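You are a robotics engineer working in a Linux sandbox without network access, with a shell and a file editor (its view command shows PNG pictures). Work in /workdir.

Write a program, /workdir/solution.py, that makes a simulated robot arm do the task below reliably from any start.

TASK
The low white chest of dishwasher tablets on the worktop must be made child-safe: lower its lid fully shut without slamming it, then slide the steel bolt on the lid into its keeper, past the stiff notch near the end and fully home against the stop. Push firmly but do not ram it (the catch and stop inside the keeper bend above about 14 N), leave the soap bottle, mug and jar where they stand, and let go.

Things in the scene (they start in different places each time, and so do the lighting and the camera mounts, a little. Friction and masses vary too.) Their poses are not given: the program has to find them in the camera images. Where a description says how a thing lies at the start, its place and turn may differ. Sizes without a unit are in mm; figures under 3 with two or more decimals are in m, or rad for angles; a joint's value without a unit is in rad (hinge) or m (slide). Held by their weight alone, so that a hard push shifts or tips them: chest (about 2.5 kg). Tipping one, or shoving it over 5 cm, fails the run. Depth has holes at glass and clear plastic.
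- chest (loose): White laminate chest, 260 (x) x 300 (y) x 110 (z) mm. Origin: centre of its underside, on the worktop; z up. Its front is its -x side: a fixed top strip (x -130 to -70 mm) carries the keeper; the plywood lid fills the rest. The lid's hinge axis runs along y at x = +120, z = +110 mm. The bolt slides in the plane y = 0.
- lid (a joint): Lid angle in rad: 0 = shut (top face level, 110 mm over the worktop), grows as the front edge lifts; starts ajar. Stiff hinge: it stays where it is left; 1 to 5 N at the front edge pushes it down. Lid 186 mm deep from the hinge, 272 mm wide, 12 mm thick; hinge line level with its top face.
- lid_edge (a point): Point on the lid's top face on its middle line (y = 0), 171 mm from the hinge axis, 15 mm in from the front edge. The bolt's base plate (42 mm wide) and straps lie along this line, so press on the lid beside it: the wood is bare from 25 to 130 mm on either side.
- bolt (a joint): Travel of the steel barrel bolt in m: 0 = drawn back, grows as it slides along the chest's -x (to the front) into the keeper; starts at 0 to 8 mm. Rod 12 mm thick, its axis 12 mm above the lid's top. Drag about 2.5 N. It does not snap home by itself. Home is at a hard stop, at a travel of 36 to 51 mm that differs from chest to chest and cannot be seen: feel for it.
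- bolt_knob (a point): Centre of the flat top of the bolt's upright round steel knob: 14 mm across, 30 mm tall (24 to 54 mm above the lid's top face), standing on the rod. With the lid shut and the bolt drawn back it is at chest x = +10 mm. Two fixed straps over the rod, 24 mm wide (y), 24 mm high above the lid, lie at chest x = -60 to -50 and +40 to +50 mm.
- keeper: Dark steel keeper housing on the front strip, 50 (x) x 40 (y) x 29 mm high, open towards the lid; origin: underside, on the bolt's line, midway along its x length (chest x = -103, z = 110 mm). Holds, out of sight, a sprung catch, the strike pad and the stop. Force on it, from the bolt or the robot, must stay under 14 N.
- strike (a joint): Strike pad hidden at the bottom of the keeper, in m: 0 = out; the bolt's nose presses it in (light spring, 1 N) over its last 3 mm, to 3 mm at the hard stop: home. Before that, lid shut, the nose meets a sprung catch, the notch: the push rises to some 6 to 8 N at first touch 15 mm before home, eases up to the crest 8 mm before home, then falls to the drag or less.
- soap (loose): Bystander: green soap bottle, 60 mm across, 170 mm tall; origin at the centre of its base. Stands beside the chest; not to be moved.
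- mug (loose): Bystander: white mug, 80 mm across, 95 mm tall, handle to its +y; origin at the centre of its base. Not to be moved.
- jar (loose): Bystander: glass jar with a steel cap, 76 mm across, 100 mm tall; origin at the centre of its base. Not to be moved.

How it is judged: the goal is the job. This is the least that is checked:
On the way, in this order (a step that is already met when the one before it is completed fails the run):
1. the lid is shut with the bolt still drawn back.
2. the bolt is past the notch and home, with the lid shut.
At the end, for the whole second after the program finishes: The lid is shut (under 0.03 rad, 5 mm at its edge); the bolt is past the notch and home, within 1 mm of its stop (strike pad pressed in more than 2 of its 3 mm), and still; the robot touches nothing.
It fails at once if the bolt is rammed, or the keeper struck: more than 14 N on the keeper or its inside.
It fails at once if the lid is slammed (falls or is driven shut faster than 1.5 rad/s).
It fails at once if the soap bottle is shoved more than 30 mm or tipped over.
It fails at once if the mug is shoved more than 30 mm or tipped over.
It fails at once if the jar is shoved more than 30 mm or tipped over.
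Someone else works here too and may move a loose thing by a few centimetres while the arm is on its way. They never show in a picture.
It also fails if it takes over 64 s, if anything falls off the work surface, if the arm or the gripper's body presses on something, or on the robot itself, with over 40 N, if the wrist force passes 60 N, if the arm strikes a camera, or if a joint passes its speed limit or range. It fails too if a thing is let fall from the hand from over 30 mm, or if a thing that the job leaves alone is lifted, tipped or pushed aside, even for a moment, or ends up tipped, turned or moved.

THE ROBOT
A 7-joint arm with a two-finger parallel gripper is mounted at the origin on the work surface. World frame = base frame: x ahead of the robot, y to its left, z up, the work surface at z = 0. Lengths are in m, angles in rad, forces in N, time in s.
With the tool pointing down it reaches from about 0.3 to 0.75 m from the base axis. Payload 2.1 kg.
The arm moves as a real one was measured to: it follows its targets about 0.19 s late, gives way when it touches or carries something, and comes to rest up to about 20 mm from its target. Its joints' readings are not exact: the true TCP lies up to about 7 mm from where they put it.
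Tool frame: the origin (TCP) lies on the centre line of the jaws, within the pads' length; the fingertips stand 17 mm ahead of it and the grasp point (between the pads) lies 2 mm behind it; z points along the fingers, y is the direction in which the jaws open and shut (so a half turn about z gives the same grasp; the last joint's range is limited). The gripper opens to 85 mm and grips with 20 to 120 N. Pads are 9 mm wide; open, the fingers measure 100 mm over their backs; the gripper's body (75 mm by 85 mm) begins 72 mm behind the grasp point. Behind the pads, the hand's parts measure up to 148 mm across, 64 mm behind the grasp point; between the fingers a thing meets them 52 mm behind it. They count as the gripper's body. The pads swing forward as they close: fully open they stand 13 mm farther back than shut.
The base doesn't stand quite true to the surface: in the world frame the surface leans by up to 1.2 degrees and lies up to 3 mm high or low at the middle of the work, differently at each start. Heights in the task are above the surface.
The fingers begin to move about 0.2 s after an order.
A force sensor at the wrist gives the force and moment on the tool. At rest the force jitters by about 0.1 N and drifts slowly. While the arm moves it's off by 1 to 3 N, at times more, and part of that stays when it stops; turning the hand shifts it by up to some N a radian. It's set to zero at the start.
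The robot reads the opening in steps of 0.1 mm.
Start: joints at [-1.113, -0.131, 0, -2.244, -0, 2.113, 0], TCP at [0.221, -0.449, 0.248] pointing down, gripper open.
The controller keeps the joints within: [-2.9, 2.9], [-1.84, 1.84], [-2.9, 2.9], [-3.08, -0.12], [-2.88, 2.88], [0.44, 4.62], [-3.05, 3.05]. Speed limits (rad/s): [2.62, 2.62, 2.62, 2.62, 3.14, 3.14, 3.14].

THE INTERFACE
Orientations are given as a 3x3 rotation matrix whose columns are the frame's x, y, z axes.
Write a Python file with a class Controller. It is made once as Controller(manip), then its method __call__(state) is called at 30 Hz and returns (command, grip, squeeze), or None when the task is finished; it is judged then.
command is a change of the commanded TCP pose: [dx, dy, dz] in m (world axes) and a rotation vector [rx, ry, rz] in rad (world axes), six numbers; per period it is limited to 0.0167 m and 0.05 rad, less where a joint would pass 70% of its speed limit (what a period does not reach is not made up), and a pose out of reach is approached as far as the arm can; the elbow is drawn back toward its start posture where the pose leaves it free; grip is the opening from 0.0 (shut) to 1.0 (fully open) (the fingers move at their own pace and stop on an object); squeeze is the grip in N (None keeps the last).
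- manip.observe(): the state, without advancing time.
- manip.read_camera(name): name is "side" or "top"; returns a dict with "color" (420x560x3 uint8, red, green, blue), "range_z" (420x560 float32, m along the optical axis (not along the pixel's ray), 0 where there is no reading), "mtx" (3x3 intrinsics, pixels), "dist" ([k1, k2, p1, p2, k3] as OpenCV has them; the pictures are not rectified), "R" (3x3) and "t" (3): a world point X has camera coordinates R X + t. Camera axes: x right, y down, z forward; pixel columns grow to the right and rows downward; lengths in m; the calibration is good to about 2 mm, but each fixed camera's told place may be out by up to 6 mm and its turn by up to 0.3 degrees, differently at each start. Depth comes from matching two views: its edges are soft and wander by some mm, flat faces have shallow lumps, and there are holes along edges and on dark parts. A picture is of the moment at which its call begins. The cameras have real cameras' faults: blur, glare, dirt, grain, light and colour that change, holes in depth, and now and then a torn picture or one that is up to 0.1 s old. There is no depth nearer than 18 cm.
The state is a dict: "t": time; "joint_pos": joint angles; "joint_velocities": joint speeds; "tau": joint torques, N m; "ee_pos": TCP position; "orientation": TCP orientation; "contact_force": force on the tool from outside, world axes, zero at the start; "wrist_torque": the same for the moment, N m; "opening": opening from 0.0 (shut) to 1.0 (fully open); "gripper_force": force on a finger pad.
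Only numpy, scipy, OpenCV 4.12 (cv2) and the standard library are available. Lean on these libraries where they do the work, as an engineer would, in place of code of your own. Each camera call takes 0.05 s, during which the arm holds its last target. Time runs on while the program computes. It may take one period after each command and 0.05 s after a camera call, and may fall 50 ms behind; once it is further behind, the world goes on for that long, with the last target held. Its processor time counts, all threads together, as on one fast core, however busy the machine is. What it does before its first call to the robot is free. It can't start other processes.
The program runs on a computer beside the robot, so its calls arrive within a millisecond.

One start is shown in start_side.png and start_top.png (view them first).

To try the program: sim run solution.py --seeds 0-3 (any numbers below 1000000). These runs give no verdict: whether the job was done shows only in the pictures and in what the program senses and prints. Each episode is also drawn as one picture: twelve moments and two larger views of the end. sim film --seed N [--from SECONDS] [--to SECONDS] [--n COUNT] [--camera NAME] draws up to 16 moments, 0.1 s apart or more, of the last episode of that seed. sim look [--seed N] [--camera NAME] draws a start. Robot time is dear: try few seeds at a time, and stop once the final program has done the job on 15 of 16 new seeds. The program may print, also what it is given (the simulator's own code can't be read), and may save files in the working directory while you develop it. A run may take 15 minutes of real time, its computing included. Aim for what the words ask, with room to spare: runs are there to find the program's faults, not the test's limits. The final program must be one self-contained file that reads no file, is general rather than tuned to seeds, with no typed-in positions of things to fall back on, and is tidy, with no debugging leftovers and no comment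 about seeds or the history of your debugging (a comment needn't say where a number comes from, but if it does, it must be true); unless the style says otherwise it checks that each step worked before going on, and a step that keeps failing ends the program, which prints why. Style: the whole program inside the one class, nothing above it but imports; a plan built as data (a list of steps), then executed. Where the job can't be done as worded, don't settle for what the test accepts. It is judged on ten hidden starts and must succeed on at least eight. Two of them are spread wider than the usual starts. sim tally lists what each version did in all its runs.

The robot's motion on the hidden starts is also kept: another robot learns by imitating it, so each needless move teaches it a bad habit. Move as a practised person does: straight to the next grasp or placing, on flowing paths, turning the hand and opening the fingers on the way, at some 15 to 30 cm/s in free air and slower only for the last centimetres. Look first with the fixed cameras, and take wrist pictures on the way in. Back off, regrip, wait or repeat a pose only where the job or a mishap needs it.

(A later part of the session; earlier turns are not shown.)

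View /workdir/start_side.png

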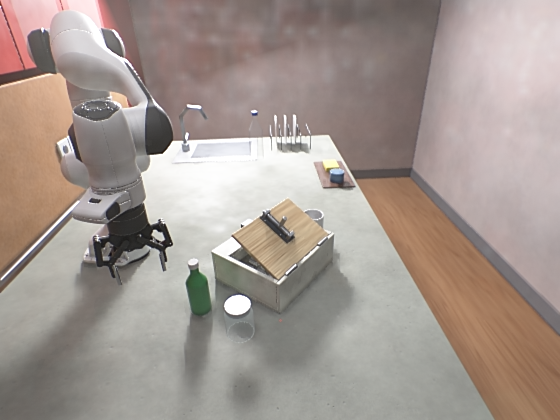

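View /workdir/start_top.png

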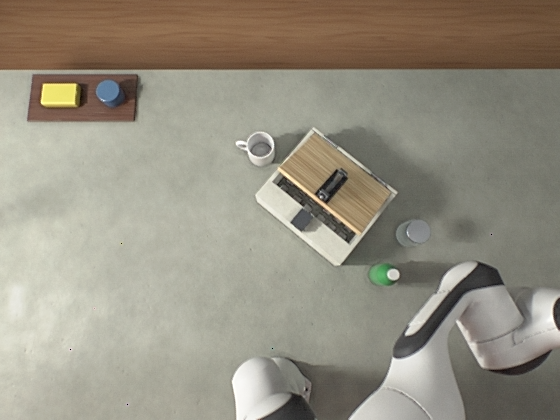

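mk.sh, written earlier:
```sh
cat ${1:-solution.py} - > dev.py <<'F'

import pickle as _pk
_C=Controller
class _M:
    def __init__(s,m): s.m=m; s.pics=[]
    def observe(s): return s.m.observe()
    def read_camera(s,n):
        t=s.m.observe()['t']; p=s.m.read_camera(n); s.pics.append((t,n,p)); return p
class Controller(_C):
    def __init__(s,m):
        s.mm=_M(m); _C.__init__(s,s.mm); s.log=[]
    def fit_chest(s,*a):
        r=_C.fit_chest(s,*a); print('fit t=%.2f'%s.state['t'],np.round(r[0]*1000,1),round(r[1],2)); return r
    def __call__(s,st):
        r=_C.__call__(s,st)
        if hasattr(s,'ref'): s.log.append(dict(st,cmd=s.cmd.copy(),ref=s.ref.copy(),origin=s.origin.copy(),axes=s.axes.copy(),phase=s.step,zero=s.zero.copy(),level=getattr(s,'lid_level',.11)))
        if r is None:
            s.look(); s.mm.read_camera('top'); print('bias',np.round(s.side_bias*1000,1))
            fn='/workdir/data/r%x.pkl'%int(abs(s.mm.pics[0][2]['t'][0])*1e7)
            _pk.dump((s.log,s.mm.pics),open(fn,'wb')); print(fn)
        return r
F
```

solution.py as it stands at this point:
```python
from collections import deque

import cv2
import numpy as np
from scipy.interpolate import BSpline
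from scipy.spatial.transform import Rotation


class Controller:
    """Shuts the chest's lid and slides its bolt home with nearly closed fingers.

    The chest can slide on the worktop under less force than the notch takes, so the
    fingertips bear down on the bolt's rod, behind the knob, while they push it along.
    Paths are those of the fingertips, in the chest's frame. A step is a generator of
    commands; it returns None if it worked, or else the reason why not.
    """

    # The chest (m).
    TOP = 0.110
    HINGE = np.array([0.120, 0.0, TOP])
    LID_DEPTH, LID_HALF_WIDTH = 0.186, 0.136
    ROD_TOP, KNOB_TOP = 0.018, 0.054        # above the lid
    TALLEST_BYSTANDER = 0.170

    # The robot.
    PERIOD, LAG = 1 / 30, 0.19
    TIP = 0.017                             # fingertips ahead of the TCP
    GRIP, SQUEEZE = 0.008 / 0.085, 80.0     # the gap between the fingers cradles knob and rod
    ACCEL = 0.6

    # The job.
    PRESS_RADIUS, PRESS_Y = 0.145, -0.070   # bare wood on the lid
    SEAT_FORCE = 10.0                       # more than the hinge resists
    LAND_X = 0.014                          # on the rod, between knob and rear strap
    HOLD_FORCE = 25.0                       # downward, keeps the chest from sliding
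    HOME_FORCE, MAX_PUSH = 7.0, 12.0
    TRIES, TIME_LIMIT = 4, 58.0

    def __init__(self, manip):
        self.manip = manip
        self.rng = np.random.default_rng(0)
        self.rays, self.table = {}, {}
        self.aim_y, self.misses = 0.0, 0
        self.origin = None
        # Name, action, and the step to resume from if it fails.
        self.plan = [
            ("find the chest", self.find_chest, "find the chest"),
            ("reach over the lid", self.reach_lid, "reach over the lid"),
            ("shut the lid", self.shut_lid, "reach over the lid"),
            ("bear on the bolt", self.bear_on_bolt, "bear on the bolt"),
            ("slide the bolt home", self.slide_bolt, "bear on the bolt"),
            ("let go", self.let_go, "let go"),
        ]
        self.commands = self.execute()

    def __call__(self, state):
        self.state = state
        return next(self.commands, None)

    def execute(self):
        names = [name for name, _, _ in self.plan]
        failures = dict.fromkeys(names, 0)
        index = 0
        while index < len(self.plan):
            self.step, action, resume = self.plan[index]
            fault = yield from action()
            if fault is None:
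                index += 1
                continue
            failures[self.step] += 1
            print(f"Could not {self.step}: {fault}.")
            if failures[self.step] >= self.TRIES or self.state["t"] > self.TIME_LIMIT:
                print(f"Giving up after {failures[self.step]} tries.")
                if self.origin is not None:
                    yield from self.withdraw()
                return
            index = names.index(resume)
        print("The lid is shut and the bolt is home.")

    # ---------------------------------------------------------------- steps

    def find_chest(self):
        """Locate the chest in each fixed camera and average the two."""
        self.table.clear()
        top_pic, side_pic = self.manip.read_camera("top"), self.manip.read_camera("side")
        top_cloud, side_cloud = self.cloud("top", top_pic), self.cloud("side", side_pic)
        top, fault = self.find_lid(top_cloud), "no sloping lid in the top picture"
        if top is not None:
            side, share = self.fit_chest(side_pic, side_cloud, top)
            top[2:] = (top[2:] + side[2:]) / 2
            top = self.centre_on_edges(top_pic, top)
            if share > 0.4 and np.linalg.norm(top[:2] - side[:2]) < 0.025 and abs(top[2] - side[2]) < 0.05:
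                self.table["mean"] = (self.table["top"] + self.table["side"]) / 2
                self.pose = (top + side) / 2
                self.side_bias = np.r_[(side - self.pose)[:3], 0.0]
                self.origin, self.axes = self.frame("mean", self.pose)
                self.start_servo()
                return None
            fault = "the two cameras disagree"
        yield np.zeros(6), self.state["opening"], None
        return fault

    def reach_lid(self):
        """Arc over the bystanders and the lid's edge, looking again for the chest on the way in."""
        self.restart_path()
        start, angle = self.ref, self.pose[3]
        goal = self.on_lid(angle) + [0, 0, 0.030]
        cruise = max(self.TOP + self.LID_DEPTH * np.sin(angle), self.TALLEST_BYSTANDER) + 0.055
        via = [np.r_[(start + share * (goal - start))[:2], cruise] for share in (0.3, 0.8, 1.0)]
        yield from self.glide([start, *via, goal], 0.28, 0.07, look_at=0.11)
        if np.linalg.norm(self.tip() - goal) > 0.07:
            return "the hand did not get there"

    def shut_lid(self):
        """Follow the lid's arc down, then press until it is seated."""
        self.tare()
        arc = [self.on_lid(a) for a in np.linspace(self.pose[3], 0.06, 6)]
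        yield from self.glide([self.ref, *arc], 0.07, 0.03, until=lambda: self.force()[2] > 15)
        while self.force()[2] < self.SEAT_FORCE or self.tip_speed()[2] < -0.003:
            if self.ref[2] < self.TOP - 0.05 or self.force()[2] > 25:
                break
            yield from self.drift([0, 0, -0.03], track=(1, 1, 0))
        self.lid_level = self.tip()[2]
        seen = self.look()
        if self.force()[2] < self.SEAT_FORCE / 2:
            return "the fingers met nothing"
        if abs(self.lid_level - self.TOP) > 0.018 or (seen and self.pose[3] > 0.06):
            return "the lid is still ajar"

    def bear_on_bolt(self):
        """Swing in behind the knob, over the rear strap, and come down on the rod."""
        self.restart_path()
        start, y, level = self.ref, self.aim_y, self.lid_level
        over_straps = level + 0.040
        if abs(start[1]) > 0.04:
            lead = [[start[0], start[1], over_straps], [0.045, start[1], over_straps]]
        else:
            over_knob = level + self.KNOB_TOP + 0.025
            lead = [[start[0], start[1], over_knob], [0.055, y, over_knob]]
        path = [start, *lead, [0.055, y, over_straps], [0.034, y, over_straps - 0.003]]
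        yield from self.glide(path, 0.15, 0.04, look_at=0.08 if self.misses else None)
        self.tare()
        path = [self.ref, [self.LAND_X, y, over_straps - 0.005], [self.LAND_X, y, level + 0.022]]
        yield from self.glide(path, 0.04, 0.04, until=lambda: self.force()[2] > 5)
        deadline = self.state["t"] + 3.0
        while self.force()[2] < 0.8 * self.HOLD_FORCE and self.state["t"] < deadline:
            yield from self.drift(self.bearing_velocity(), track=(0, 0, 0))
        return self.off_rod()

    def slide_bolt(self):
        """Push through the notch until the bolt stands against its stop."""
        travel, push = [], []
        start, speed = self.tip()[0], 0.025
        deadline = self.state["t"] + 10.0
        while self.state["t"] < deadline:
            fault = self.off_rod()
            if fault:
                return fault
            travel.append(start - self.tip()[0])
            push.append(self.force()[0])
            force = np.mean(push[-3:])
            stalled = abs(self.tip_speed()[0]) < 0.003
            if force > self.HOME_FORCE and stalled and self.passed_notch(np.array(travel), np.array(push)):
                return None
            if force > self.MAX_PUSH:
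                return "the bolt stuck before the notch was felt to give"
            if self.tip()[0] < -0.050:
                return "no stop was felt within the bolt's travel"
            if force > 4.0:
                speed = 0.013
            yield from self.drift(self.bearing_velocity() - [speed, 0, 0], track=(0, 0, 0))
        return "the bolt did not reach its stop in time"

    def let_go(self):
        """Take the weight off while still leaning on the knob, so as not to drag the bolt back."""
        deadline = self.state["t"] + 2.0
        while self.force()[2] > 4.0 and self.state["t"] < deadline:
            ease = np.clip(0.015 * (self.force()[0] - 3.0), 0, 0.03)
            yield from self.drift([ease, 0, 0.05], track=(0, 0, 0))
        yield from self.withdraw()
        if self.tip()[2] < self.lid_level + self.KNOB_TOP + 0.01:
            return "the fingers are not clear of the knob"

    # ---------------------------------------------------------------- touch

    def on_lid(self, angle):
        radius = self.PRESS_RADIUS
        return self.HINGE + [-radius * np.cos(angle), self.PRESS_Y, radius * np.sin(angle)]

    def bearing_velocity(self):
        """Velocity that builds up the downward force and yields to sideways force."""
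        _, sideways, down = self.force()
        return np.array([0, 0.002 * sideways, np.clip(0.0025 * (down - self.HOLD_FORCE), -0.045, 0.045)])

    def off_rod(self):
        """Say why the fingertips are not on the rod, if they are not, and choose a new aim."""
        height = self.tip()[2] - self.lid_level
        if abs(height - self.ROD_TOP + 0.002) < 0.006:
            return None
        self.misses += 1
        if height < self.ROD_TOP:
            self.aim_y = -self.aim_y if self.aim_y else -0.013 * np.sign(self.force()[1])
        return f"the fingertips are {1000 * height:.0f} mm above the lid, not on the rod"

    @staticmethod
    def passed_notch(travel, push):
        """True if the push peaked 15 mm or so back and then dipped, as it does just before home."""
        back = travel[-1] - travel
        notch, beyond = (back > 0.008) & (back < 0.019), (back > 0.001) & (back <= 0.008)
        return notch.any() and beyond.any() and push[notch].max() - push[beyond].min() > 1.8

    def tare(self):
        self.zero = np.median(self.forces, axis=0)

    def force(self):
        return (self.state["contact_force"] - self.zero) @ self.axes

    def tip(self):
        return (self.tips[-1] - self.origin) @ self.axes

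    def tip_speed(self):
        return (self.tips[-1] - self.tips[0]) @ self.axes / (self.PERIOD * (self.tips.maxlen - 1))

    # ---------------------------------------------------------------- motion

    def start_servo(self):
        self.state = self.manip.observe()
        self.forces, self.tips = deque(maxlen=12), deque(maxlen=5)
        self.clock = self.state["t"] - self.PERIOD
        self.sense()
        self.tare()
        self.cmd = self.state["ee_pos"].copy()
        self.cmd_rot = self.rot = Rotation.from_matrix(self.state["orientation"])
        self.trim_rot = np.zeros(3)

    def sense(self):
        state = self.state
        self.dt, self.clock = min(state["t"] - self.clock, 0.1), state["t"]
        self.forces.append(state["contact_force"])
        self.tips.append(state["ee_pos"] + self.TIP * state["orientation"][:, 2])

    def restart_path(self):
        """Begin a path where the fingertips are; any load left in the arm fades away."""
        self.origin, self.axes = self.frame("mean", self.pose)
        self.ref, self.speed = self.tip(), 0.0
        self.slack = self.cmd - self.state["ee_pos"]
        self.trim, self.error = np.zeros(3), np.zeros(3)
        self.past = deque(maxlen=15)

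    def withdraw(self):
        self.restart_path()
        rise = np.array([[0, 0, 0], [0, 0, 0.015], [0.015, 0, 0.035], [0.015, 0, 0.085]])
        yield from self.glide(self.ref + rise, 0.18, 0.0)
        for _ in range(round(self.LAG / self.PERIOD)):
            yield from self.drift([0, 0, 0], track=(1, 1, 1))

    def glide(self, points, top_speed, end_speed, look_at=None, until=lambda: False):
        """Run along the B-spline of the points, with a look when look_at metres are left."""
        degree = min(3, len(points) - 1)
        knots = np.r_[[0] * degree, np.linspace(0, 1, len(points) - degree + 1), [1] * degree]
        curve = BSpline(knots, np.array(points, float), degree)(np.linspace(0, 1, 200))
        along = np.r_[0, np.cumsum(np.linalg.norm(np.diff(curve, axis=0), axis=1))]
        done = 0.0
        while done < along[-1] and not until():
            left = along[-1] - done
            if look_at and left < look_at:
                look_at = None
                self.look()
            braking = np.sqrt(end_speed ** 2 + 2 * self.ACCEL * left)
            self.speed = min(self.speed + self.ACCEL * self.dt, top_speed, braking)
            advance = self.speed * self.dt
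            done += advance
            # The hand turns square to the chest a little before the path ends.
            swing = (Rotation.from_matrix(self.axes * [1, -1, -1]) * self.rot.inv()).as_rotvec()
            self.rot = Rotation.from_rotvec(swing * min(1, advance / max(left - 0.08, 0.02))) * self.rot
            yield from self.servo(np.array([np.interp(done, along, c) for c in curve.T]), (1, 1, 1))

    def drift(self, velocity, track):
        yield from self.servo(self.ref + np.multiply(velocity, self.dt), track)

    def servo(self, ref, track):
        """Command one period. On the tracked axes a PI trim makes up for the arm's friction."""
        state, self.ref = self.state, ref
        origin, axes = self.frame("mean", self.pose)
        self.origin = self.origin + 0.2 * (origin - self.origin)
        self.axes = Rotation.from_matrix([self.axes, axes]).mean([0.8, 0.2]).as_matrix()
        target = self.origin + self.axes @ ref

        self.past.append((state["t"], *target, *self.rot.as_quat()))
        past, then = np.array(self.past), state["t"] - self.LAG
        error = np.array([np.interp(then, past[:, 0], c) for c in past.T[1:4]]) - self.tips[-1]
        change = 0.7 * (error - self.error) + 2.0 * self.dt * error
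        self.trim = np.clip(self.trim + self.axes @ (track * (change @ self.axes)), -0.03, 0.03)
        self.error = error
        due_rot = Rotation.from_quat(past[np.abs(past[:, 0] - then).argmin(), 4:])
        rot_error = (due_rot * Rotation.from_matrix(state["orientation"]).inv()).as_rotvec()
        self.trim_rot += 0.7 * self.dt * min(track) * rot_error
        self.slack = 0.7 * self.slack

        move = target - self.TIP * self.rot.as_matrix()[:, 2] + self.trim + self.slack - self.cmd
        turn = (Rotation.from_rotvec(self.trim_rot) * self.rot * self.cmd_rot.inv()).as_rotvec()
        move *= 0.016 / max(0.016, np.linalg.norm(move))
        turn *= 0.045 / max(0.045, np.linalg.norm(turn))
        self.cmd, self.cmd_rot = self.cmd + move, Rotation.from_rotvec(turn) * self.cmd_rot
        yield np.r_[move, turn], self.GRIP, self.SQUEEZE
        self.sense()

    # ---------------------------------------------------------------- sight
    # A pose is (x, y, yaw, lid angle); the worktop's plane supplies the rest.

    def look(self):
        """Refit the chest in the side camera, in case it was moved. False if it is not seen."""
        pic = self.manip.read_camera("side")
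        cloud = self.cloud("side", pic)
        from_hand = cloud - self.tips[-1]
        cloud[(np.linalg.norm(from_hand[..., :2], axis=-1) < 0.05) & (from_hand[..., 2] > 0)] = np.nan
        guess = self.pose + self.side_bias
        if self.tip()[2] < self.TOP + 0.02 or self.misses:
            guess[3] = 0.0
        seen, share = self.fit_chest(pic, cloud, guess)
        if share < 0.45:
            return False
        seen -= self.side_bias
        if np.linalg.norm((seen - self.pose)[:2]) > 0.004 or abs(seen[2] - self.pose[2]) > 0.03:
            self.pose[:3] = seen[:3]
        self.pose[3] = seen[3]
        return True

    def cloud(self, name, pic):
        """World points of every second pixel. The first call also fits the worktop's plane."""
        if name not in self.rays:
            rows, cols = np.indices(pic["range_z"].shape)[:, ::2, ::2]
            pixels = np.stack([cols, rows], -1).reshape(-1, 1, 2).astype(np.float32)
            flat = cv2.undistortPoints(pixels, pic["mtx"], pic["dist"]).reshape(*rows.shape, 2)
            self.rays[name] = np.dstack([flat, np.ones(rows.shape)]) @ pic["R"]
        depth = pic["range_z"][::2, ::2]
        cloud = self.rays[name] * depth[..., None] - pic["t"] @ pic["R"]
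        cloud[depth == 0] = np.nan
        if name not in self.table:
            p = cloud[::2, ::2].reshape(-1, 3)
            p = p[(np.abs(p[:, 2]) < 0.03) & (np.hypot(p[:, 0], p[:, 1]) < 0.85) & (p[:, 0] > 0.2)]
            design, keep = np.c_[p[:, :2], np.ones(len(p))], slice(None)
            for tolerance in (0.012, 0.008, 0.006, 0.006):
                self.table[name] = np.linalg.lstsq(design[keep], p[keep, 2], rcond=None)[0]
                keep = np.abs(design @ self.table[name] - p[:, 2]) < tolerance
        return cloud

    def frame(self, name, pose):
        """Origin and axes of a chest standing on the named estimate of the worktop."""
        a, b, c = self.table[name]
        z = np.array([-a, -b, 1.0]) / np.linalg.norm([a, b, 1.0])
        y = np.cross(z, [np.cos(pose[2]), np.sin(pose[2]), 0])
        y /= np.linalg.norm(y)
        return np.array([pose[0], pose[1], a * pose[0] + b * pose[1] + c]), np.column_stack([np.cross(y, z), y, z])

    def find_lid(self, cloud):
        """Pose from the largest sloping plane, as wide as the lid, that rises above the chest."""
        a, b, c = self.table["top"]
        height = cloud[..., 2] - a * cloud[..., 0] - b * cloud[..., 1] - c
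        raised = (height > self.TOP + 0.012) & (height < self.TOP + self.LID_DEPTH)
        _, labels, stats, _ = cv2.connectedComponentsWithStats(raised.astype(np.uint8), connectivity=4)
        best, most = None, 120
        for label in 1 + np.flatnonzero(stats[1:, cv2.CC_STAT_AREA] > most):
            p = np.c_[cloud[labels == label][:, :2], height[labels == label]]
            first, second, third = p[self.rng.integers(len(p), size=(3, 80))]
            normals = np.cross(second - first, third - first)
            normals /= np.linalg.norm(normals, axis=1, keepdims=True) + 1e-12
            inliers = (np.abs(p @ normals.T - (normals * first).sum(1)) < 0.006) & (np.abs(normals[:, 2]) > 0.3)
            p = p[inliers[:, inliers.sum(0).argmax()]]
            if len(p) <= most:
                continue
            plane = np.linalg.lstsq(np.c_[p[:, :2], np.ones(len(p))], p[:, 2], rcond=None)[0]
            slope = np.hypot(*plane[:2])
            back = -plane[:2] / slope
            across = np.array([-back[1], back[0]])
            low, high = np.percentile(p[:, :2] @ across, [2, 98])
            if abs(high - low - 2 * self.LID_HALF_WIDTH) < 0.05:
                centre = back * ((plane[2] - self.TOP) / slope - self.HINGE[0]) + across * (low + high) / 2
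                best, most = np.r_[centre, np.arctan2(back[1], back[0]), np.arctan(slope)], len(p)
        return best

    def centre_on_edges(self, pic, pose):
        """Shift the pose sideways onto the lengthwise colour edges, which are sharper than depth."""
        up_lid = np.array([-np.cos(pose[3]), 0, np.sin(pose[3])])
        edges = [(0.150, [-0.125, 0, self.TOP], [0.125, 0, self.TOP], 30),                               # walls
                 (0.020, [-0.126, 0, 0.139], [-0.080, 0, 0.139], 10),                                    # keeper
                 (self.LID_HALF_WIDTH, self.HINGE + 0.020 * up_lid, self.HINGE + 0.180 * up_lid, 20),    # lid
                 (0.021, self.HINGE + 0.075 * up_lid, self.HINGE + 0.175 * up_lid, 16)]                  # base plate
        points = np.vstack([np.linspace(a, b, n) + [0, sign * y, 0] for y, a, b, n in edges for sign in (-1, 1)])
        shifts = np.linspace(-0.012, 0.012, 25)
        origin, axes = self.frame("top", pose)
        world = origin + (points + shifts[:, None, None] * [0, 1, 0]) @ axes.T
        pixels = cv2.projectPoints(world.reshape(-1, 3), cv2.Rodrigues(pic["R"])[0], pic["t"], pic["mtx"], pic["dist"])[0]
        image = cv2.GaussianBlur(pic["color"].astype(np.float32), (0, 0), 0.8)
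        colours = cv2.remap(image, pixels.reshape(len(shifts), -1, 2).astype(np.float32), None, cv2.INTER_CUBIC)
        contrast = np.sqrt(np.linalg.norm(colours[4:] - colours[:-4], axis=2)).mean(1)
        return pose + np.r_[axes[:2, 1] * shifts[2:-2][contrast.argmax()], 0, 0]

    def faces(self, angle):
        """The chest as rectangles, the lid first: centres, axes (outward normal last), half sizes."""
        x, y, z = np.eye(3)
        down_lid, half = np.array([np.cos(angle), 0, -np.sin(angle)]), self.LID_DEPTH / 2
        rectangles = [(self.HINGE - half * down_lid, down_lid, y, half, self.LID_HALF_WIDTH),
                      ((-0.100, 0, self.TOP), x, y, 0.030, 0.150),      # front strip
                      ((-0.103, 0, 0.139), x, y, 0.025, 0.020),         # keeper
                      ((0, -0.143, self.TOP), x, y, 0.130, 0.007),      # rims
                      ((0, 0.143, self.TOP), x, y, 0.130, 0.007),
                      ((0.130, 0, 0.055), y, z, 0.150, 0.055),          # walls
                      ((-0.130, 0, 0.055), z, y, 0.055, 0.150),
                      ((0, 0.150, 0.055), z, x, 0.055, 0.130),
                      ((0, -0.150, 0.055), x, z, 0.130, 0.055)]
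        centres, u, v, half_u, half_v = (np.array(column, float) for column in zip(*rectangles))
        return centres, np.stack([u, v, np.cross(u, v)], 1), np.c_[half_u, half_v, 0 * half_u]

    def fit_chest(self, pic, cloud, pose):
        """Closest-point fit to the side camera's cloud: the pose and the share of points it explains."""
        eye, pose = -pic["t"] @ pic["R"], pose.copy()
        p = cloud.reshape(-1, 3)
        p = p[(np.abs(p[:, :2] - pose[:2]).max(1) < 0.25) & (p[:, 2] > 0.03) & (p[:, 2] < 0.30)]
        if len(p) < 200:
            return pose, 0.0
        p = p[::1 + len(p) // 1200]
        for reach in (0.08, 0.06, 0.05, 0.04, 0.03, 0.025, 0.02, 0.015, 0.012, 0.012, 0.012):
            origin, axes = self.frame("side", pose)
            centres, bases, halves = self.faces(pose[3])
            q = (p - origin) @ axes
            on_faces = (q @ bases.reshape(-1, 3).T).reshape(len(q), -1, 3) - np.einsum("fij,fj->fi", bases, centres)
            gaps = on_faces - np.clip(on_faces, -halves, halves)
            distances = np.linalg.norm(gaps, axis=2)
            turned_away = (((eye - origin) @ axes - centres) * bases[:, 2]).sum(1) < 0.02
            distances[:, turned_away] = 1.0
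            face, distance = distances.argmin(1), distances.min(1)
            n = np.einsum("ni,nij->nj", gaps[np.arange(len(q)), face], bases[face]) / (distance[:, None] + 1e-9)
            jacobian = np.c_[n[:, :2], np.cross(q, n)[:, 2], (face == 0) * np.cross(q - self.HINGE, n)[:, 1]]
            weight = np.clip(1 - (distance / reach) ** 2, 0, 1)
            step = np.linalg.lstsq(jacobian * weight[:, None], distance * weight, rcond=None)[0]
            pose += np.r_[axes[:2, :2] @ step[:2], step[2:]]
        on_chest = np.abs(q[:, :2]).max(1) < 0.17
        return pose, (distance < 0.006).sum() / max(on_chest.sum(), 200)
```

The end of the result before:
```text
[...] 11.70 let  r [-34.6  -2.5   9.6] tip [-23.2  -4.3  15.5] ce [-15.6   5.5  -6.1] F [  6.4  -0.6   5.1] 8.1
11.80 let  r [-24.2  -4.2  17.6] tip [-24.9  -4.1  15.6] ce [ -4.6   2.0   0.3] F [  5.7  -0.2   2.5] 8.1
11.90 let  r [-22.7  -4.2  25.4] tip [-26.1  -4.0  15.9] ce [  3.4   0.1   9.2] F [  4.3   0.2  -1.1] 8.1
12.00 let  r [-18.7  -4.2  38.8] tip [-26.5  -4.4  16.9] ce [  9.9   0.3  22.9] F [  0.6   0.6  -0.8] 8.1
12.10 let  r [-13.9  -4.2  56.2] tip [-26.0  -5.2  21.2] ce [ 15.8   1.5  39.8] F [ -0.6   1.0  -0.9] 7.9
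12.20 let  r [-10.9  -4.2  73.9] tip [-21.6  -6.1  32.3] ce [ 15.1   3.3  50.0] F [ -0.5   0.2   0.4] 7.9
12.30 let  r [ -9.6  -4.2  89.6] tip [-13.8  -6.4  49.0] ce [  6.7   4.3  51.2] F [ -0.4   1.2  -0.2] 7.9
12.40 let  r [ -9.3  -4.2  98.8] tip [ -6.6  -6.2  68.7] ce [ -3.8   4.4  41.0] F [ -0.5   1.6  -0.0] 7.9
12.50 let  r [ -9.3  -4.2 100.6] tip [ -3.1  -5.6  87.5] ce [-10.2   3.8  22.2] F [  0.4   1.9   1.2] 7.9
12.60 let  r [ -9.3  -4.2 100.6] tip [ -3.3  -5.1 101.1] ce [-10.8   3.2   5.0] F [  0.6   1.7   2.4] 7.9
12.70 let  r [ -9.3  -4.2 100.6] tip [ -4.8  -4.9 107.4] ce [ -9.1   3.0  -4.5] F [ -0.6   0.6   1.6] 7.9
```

```bash
cd /workdir; cat > idn.py <<'E'
import pickle,numpy as np
from scipy.optimize import least_squares
L,_=pickle.load(open('data/r1e0d2.pkl','rb'))
t=np.array([l['t'] for l in L]);A=L[0]['axes']
u=np.array([l['cmd'] for l in L])@A; x=np.array([l['ee_pos'] for l in L])@A
h=1/300
def sim(p,ax,t0,t1):
    m,b,f,d,v0=p; T=np.arange(t0,t1,h); U=u[np.clip(np.searchsorted(t,T-d,side='right')-1,0,None),ax]
    U=np.interp(T-d-1/60,t,u[:,ax])
    X=np.interp(t0,t,x[:,ax]);V=0;o=[]
    for k in U:
        V=(V+h*(k-X)/m)/(1+h*(b+f/np.hypot(V,v0))/m); X+=V*h;o.append(X)
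    return np.array(o)-np.interp(T,t,x[:,ax])
for ax in range(3):
    r=least_squares(lambda p:np.r_[sim(p,ax,.2,2.95),sim(p,ax,4.5,5.9)],[.01,.15,.005,.03,.01],bounds=([.001,0,0,0,.002],[.1,1,.03,.2,.05]),x_scale=[.01,.1,.005,.03,.01])
    print(ax,r.x.round(4),np.std(r.fun))
E
python3 idn.py
```

```text
0 [0.0083 0.1432 0.0083 0.0216 0.002 ] 0.005275775568188679
1 [0.0117 0.1129 0.     0.1127 0.05  ] 0.004607672914184173
2 [0.0152 0.0903 0.005  0.079  0.0045] 0.002198313107778496
```

```bash
cd /workdir; python3 - <<'E'
s=open('solution.py').read()
def rep(a,b):
    global s
    assert s.count(a)==1,a
    s=s.replace(a,b)
rep('''        state, self.ref = self.state, ref
''','''        state, velocity, self.ref = self.state, (ref - self.ref) / self.dt, ref
''')
rep('''On the tracked axes a PI trim makes up for the arm's friction."""''','''On the tracked axes a lead and an integral trim offset the arm's friction."""''')
rep('''        change = 0.7 * (error - self.error) + 2.0 * self.dt * error
        self.trim = np.clip(self.trim + self.axes @ (track * (change @ self.axes)), -0.03, 0.03)
        self.error = error
''','''        lead = 0.3 * (self.FRICTION * np.tanh(velocity / 0.02) - self.lead)
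        self.lead += lead
        self.trim = np.clip(self.trim + self.axes @ (track * (lead + 1.5 * self.dt * error @ self.axes)), -0.03, 0.03)
''')
rep("self.trim, self.error = np","self.trim, self.lead = np")
rep('''    ACCEL = 0.6
''','''    FRICTION = np.array([0.007, 0.004, 0.005])  # how far the arm trails for its joint friction
    ACCEL = 0.5
''')
rep('''        done = 0.0
        while''','''        # Slow down ahead of bends and of the end.
        heading = np.gradient(curve, along, axis=0)
        bend = np.linalg.norm(np.gradient(heading, along, axis=0), axis=1)
        limit = np.clip(np.sqrt(self.ACCEL / (bend + 1e-9)), 0.04, top_speed)
        limit[-1] = end_speed
        limit = np.sqrt(np.minimum.accumulate((limit ** 2 + 2 * self.ACCEL * along)[::-1])[::-1] - 2 * self.ACCEL * along + 1e-4)
        done = 0.0
        while''')
rep('''            braking = np.sqrt(end_speed ** 2 + 2 * self.ACCEL * left)
            self.speed = min(self.speed + self.ACCEL * self.dt, top_speed, braking)
''','''            self.speed = min(self.speed + self.ACCEL * self.dt, np.interp(done, along, limit))
''')
a=s.index('        """Take the weight off'); b=s.index('        yield from self.withdraw()\n        if self.tip')
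s=s[:a]+'''        """Lift straight off the rod, so as not to drag the bolt back, and clear the knob."""\n'''+s[b:]
rep('''        return np.array([0, 0.002 * sideways, np.clip(0.0025 * (down - self.HOLD_FORCE), -0.045, 0.045)])
''','''        rise = np.clip(0.004 * (down - self.HOLD_FORCE), -0.045, 0.045)
        # Under a downward load the arm also gives outward from its base; draw it in to match.
        outward = np.r_[self.tips[-1][:2], 0] @ self.axes / np.linalg.norm(self.tips[-1][:2])
        return np.array([0, 0.002 * sideways, rise]) + 0.4 * rise * outward * (down > 8.0)
''')
rep('''            if force > 4.0:
                speed = 0.013
''','''            if force > 4.0:
                speed = 0.013
            elif force > 1.5 or travel[-1] > 0.001:
                speed = min(speed, 0.025)
''')
rep("self.tip()[0], 0.025","self.tip()[0], 0.05")
rep("> 1.8","> 1.5")
open('solution.py','w').write(s)
E
cat > plot.py <<'E'
import pickle,sys,numpy as np,cv2
rows=[]
for f in sys.argv[1:]:
    L,_=pickle.load(open(f,'rb')); im=np.full((300,1800,3),255,np.uint8); lv=L[-1]['level']
    T=np.array([l['t'] for l in L]); P=np.array([(l['ee_pos']+.017*l['orientation'][:,2]-l['origin'])@l['axes'] for l in L])*1000-[0,0,lv*1000]
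    Rf=np.array([l['ref'] for l in L])*1000-[0,0,lv*1000]
    F=np.array([(l['contact_force']-l['zero'])@l['axes'] for l in L]); ph=np.array([l['phase'][:4] for l in L])
    def ln(x,y,c,w=1): cv2.polylines(im,[(np.c_[x,y]*16).astype(np.int32)],False,c,w,cv2.LINE_AA,4)
    for v in range(-5,30,5): ln([0,600],[240-v*8]*2,(220,220,220) if v else (0,0,0))
    for v in range(0,16): ln([v*40]*2,[0,300],(235,235,235))
    for i,c in enumerate([(0,0,255),(0,160,0),(255,0,0)]): ln(T*40,240-F[:,i]*8,c)
    m=ph=='slid'
    for v in range(0,14,2): ln([620,1050],[270-v*20]*2,(220,220,220) if v else (0,0,0))
    for v in range(-50,30,10): ln([780-v*5]*2,[0,300],(220,220,220) if v else (0,0,0))
    ln(780-P[m,0]*5,270-F[m,0]*20,(0,0,255))
    ln([1080,1420],[280,280],(0,0,0)); cv2.rectangle(im,(1280+80,280-48),(1280+100,280),(0,0,0)); cv2.rectangle(im,(1286,280-108),(1314,280-48),(0,0,0))
    m=P[:,0]>-100
    ln(1280+Rf[m,0]*2,280-Rf[m,2]*2,(200,200,200)); ln(1280+P[m,0]*2,280-P[m,2]*2,(255,0,0))
    cv2.circle(im,(1660,60),14,(0,0,0)); ln([1450,1790],[60,60],(220,220,220))
    ln(1640+Rf[m,0]*2,60-Rf[m,1]*2,(200,200,200)); ln(1640+P[m,0]*2,60-P[m,1]*2,(255,0,0))
    cv2.putText(im,f,(5,15),0,.5,(0,0,0)); rows.append(im)
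    i=np.flatnonzero(ph=='slid'); j=i[-1] if len(i) else -1
    print(f,'end tip',P[j].round(1),'Fend',F[j].round(1),'maxFx',F[i[0]:,0].max().round(1) if len(i) else 0,'level',round(lv*1000,1),'open %.1f'%(L[j]['opening']*85),'T %.1f'%T[-1])
cv2.imwrite('pics/plot.png',np.vstack(rows))
E
sh mk.sh; sim run dev.py --seeds 1-4 | tee out.txt; python3 plot.py $(grep -o '/workdir/data/r.*pkl' out.txt)
```

View /workdir/pics/plot.png

```text
seed 1: ran (12.77 s)
  peaks (forces smoothed over 0.04 s; joint_speed as a share of its limit): {'wrist_N': 25.23, 'joint_speed': 0.22}
  printed:
    fit t=0.00 [588.8  44.7  43.5 386. ] 0.77
    fit t=2.07 [590.7  45.5  45.1 382.7] 0.8
    fit t=4.25 [594.7  45.8  41.6   6.2] 0.85
    The lid is shut and the bolt is home.
    fit t=11.37 [595.   45.   41.4   8.8] 0.86
    bias [ 1.1 -8.6  2.2  0. ]
    /workdir/data/r1c249.pkl
seed 2: ran (12.37 s)
  peaks (forces smoothed over 0.04 s; joint_speed as a share of its limit): {'wrist_N': 25.62, 'joint_speed': 0.21}
  printed:
    fit t=0.00 [ 586.5  -60.3 -382.   580.2] 0.86
    fit t=1.73 [ 586.9  -60.6 -380.1  585.9] 0.85
    fit t=4.38 [ 586.6  -60.3 -384.3   10.8] 0.9
    The lid is shut and the bolt is home.
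    fit t=10.97 [ 586.8  -61.  -393.4   15.1] 0.9
    bias [-2.9  2.4  3.   0. ]
    /workdir/data/r42e50.pkl
seed 3: ran (12.17 s)
  peaks (forces smoothed over 0.04 s; joint_speed as a share of its limit): {'wrist_N': 25.97, 'joint_speed': 0.2}
  printed:
    fit t=0.00 [559.8 -60.1 283.  554.5] 0.81
    fit t=1.77 [559.2 -60.7 276.9 557.6] 0.78
    fit t=4.08 [558.4 -61.4 282.2  12.3] 0.9
    The lid is shut and the bolt is home.
    fit t=10.77 [557.4 -61.3 283.9  10.2] 0.9
    bias [ 2.   4.3 -4.   0. ]
    /workdir/data/r70b36.pkl
seed 4: ran (13.07 s)
  peaks (forces smoothed over 0.04 s; joint_speed as a share of its limit): {'wrist_N': 24.97, 'joint_speed': 0.21}
  printed:
    fit t=0.00 [586.    7.1  -3.8 661. ] 0.75
    fit t=2.00 [584.2   7.4  -8.5 672.2] 0.76
    fit t=4.88 [588.9   7.2  -3.6  15.8] 0.85
    The lid is shut and the bolt is home.
    fit t=11.67 [590.1   6.8  -7.   14.8] 0.86
    bias [1.5 1.1 4.3 0. ]
    /workdir/data/r7add6.pkl
seed 1 drawn, picture: /workdir/pics/film_14_1.png
seed 2 drawn, picture: /workdir/pics/film_14_2.png
seed 3 drawn, picture: /workdir/pics/film_14_3.png
seed 4 drawn, picture: /workdir/pics/film_14_4.png
4 run
/workdir/data/r1c249.pkl end tip [-29.8  -6.9  14.5] Fend [ 7.  -0.1 24.4] maxFx 7.6 level 113.8 open 8.1 T 11.4
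/workdir/data/r42e50.pkl end tip [-15.   -5.5  16. ] Fend [ 7.1 -0.  24.5] maxFx 7.6 level 113.1 open 7.9 T 11.0
/workdir/data/r70b36.pkl end tip [-20.6  -5.1  15.2] Fend [ 7.3  0.  24.4] maxFx 7.8 level 117.5 open 8.1 T 10.8
/workdir/data/r7add6.pkl end tip [-19.8  -4.2  14.6] Fend [ 7.   0.1 24.6] maxFx 8.0 level 113.9 open 8.1 T 11.7
```

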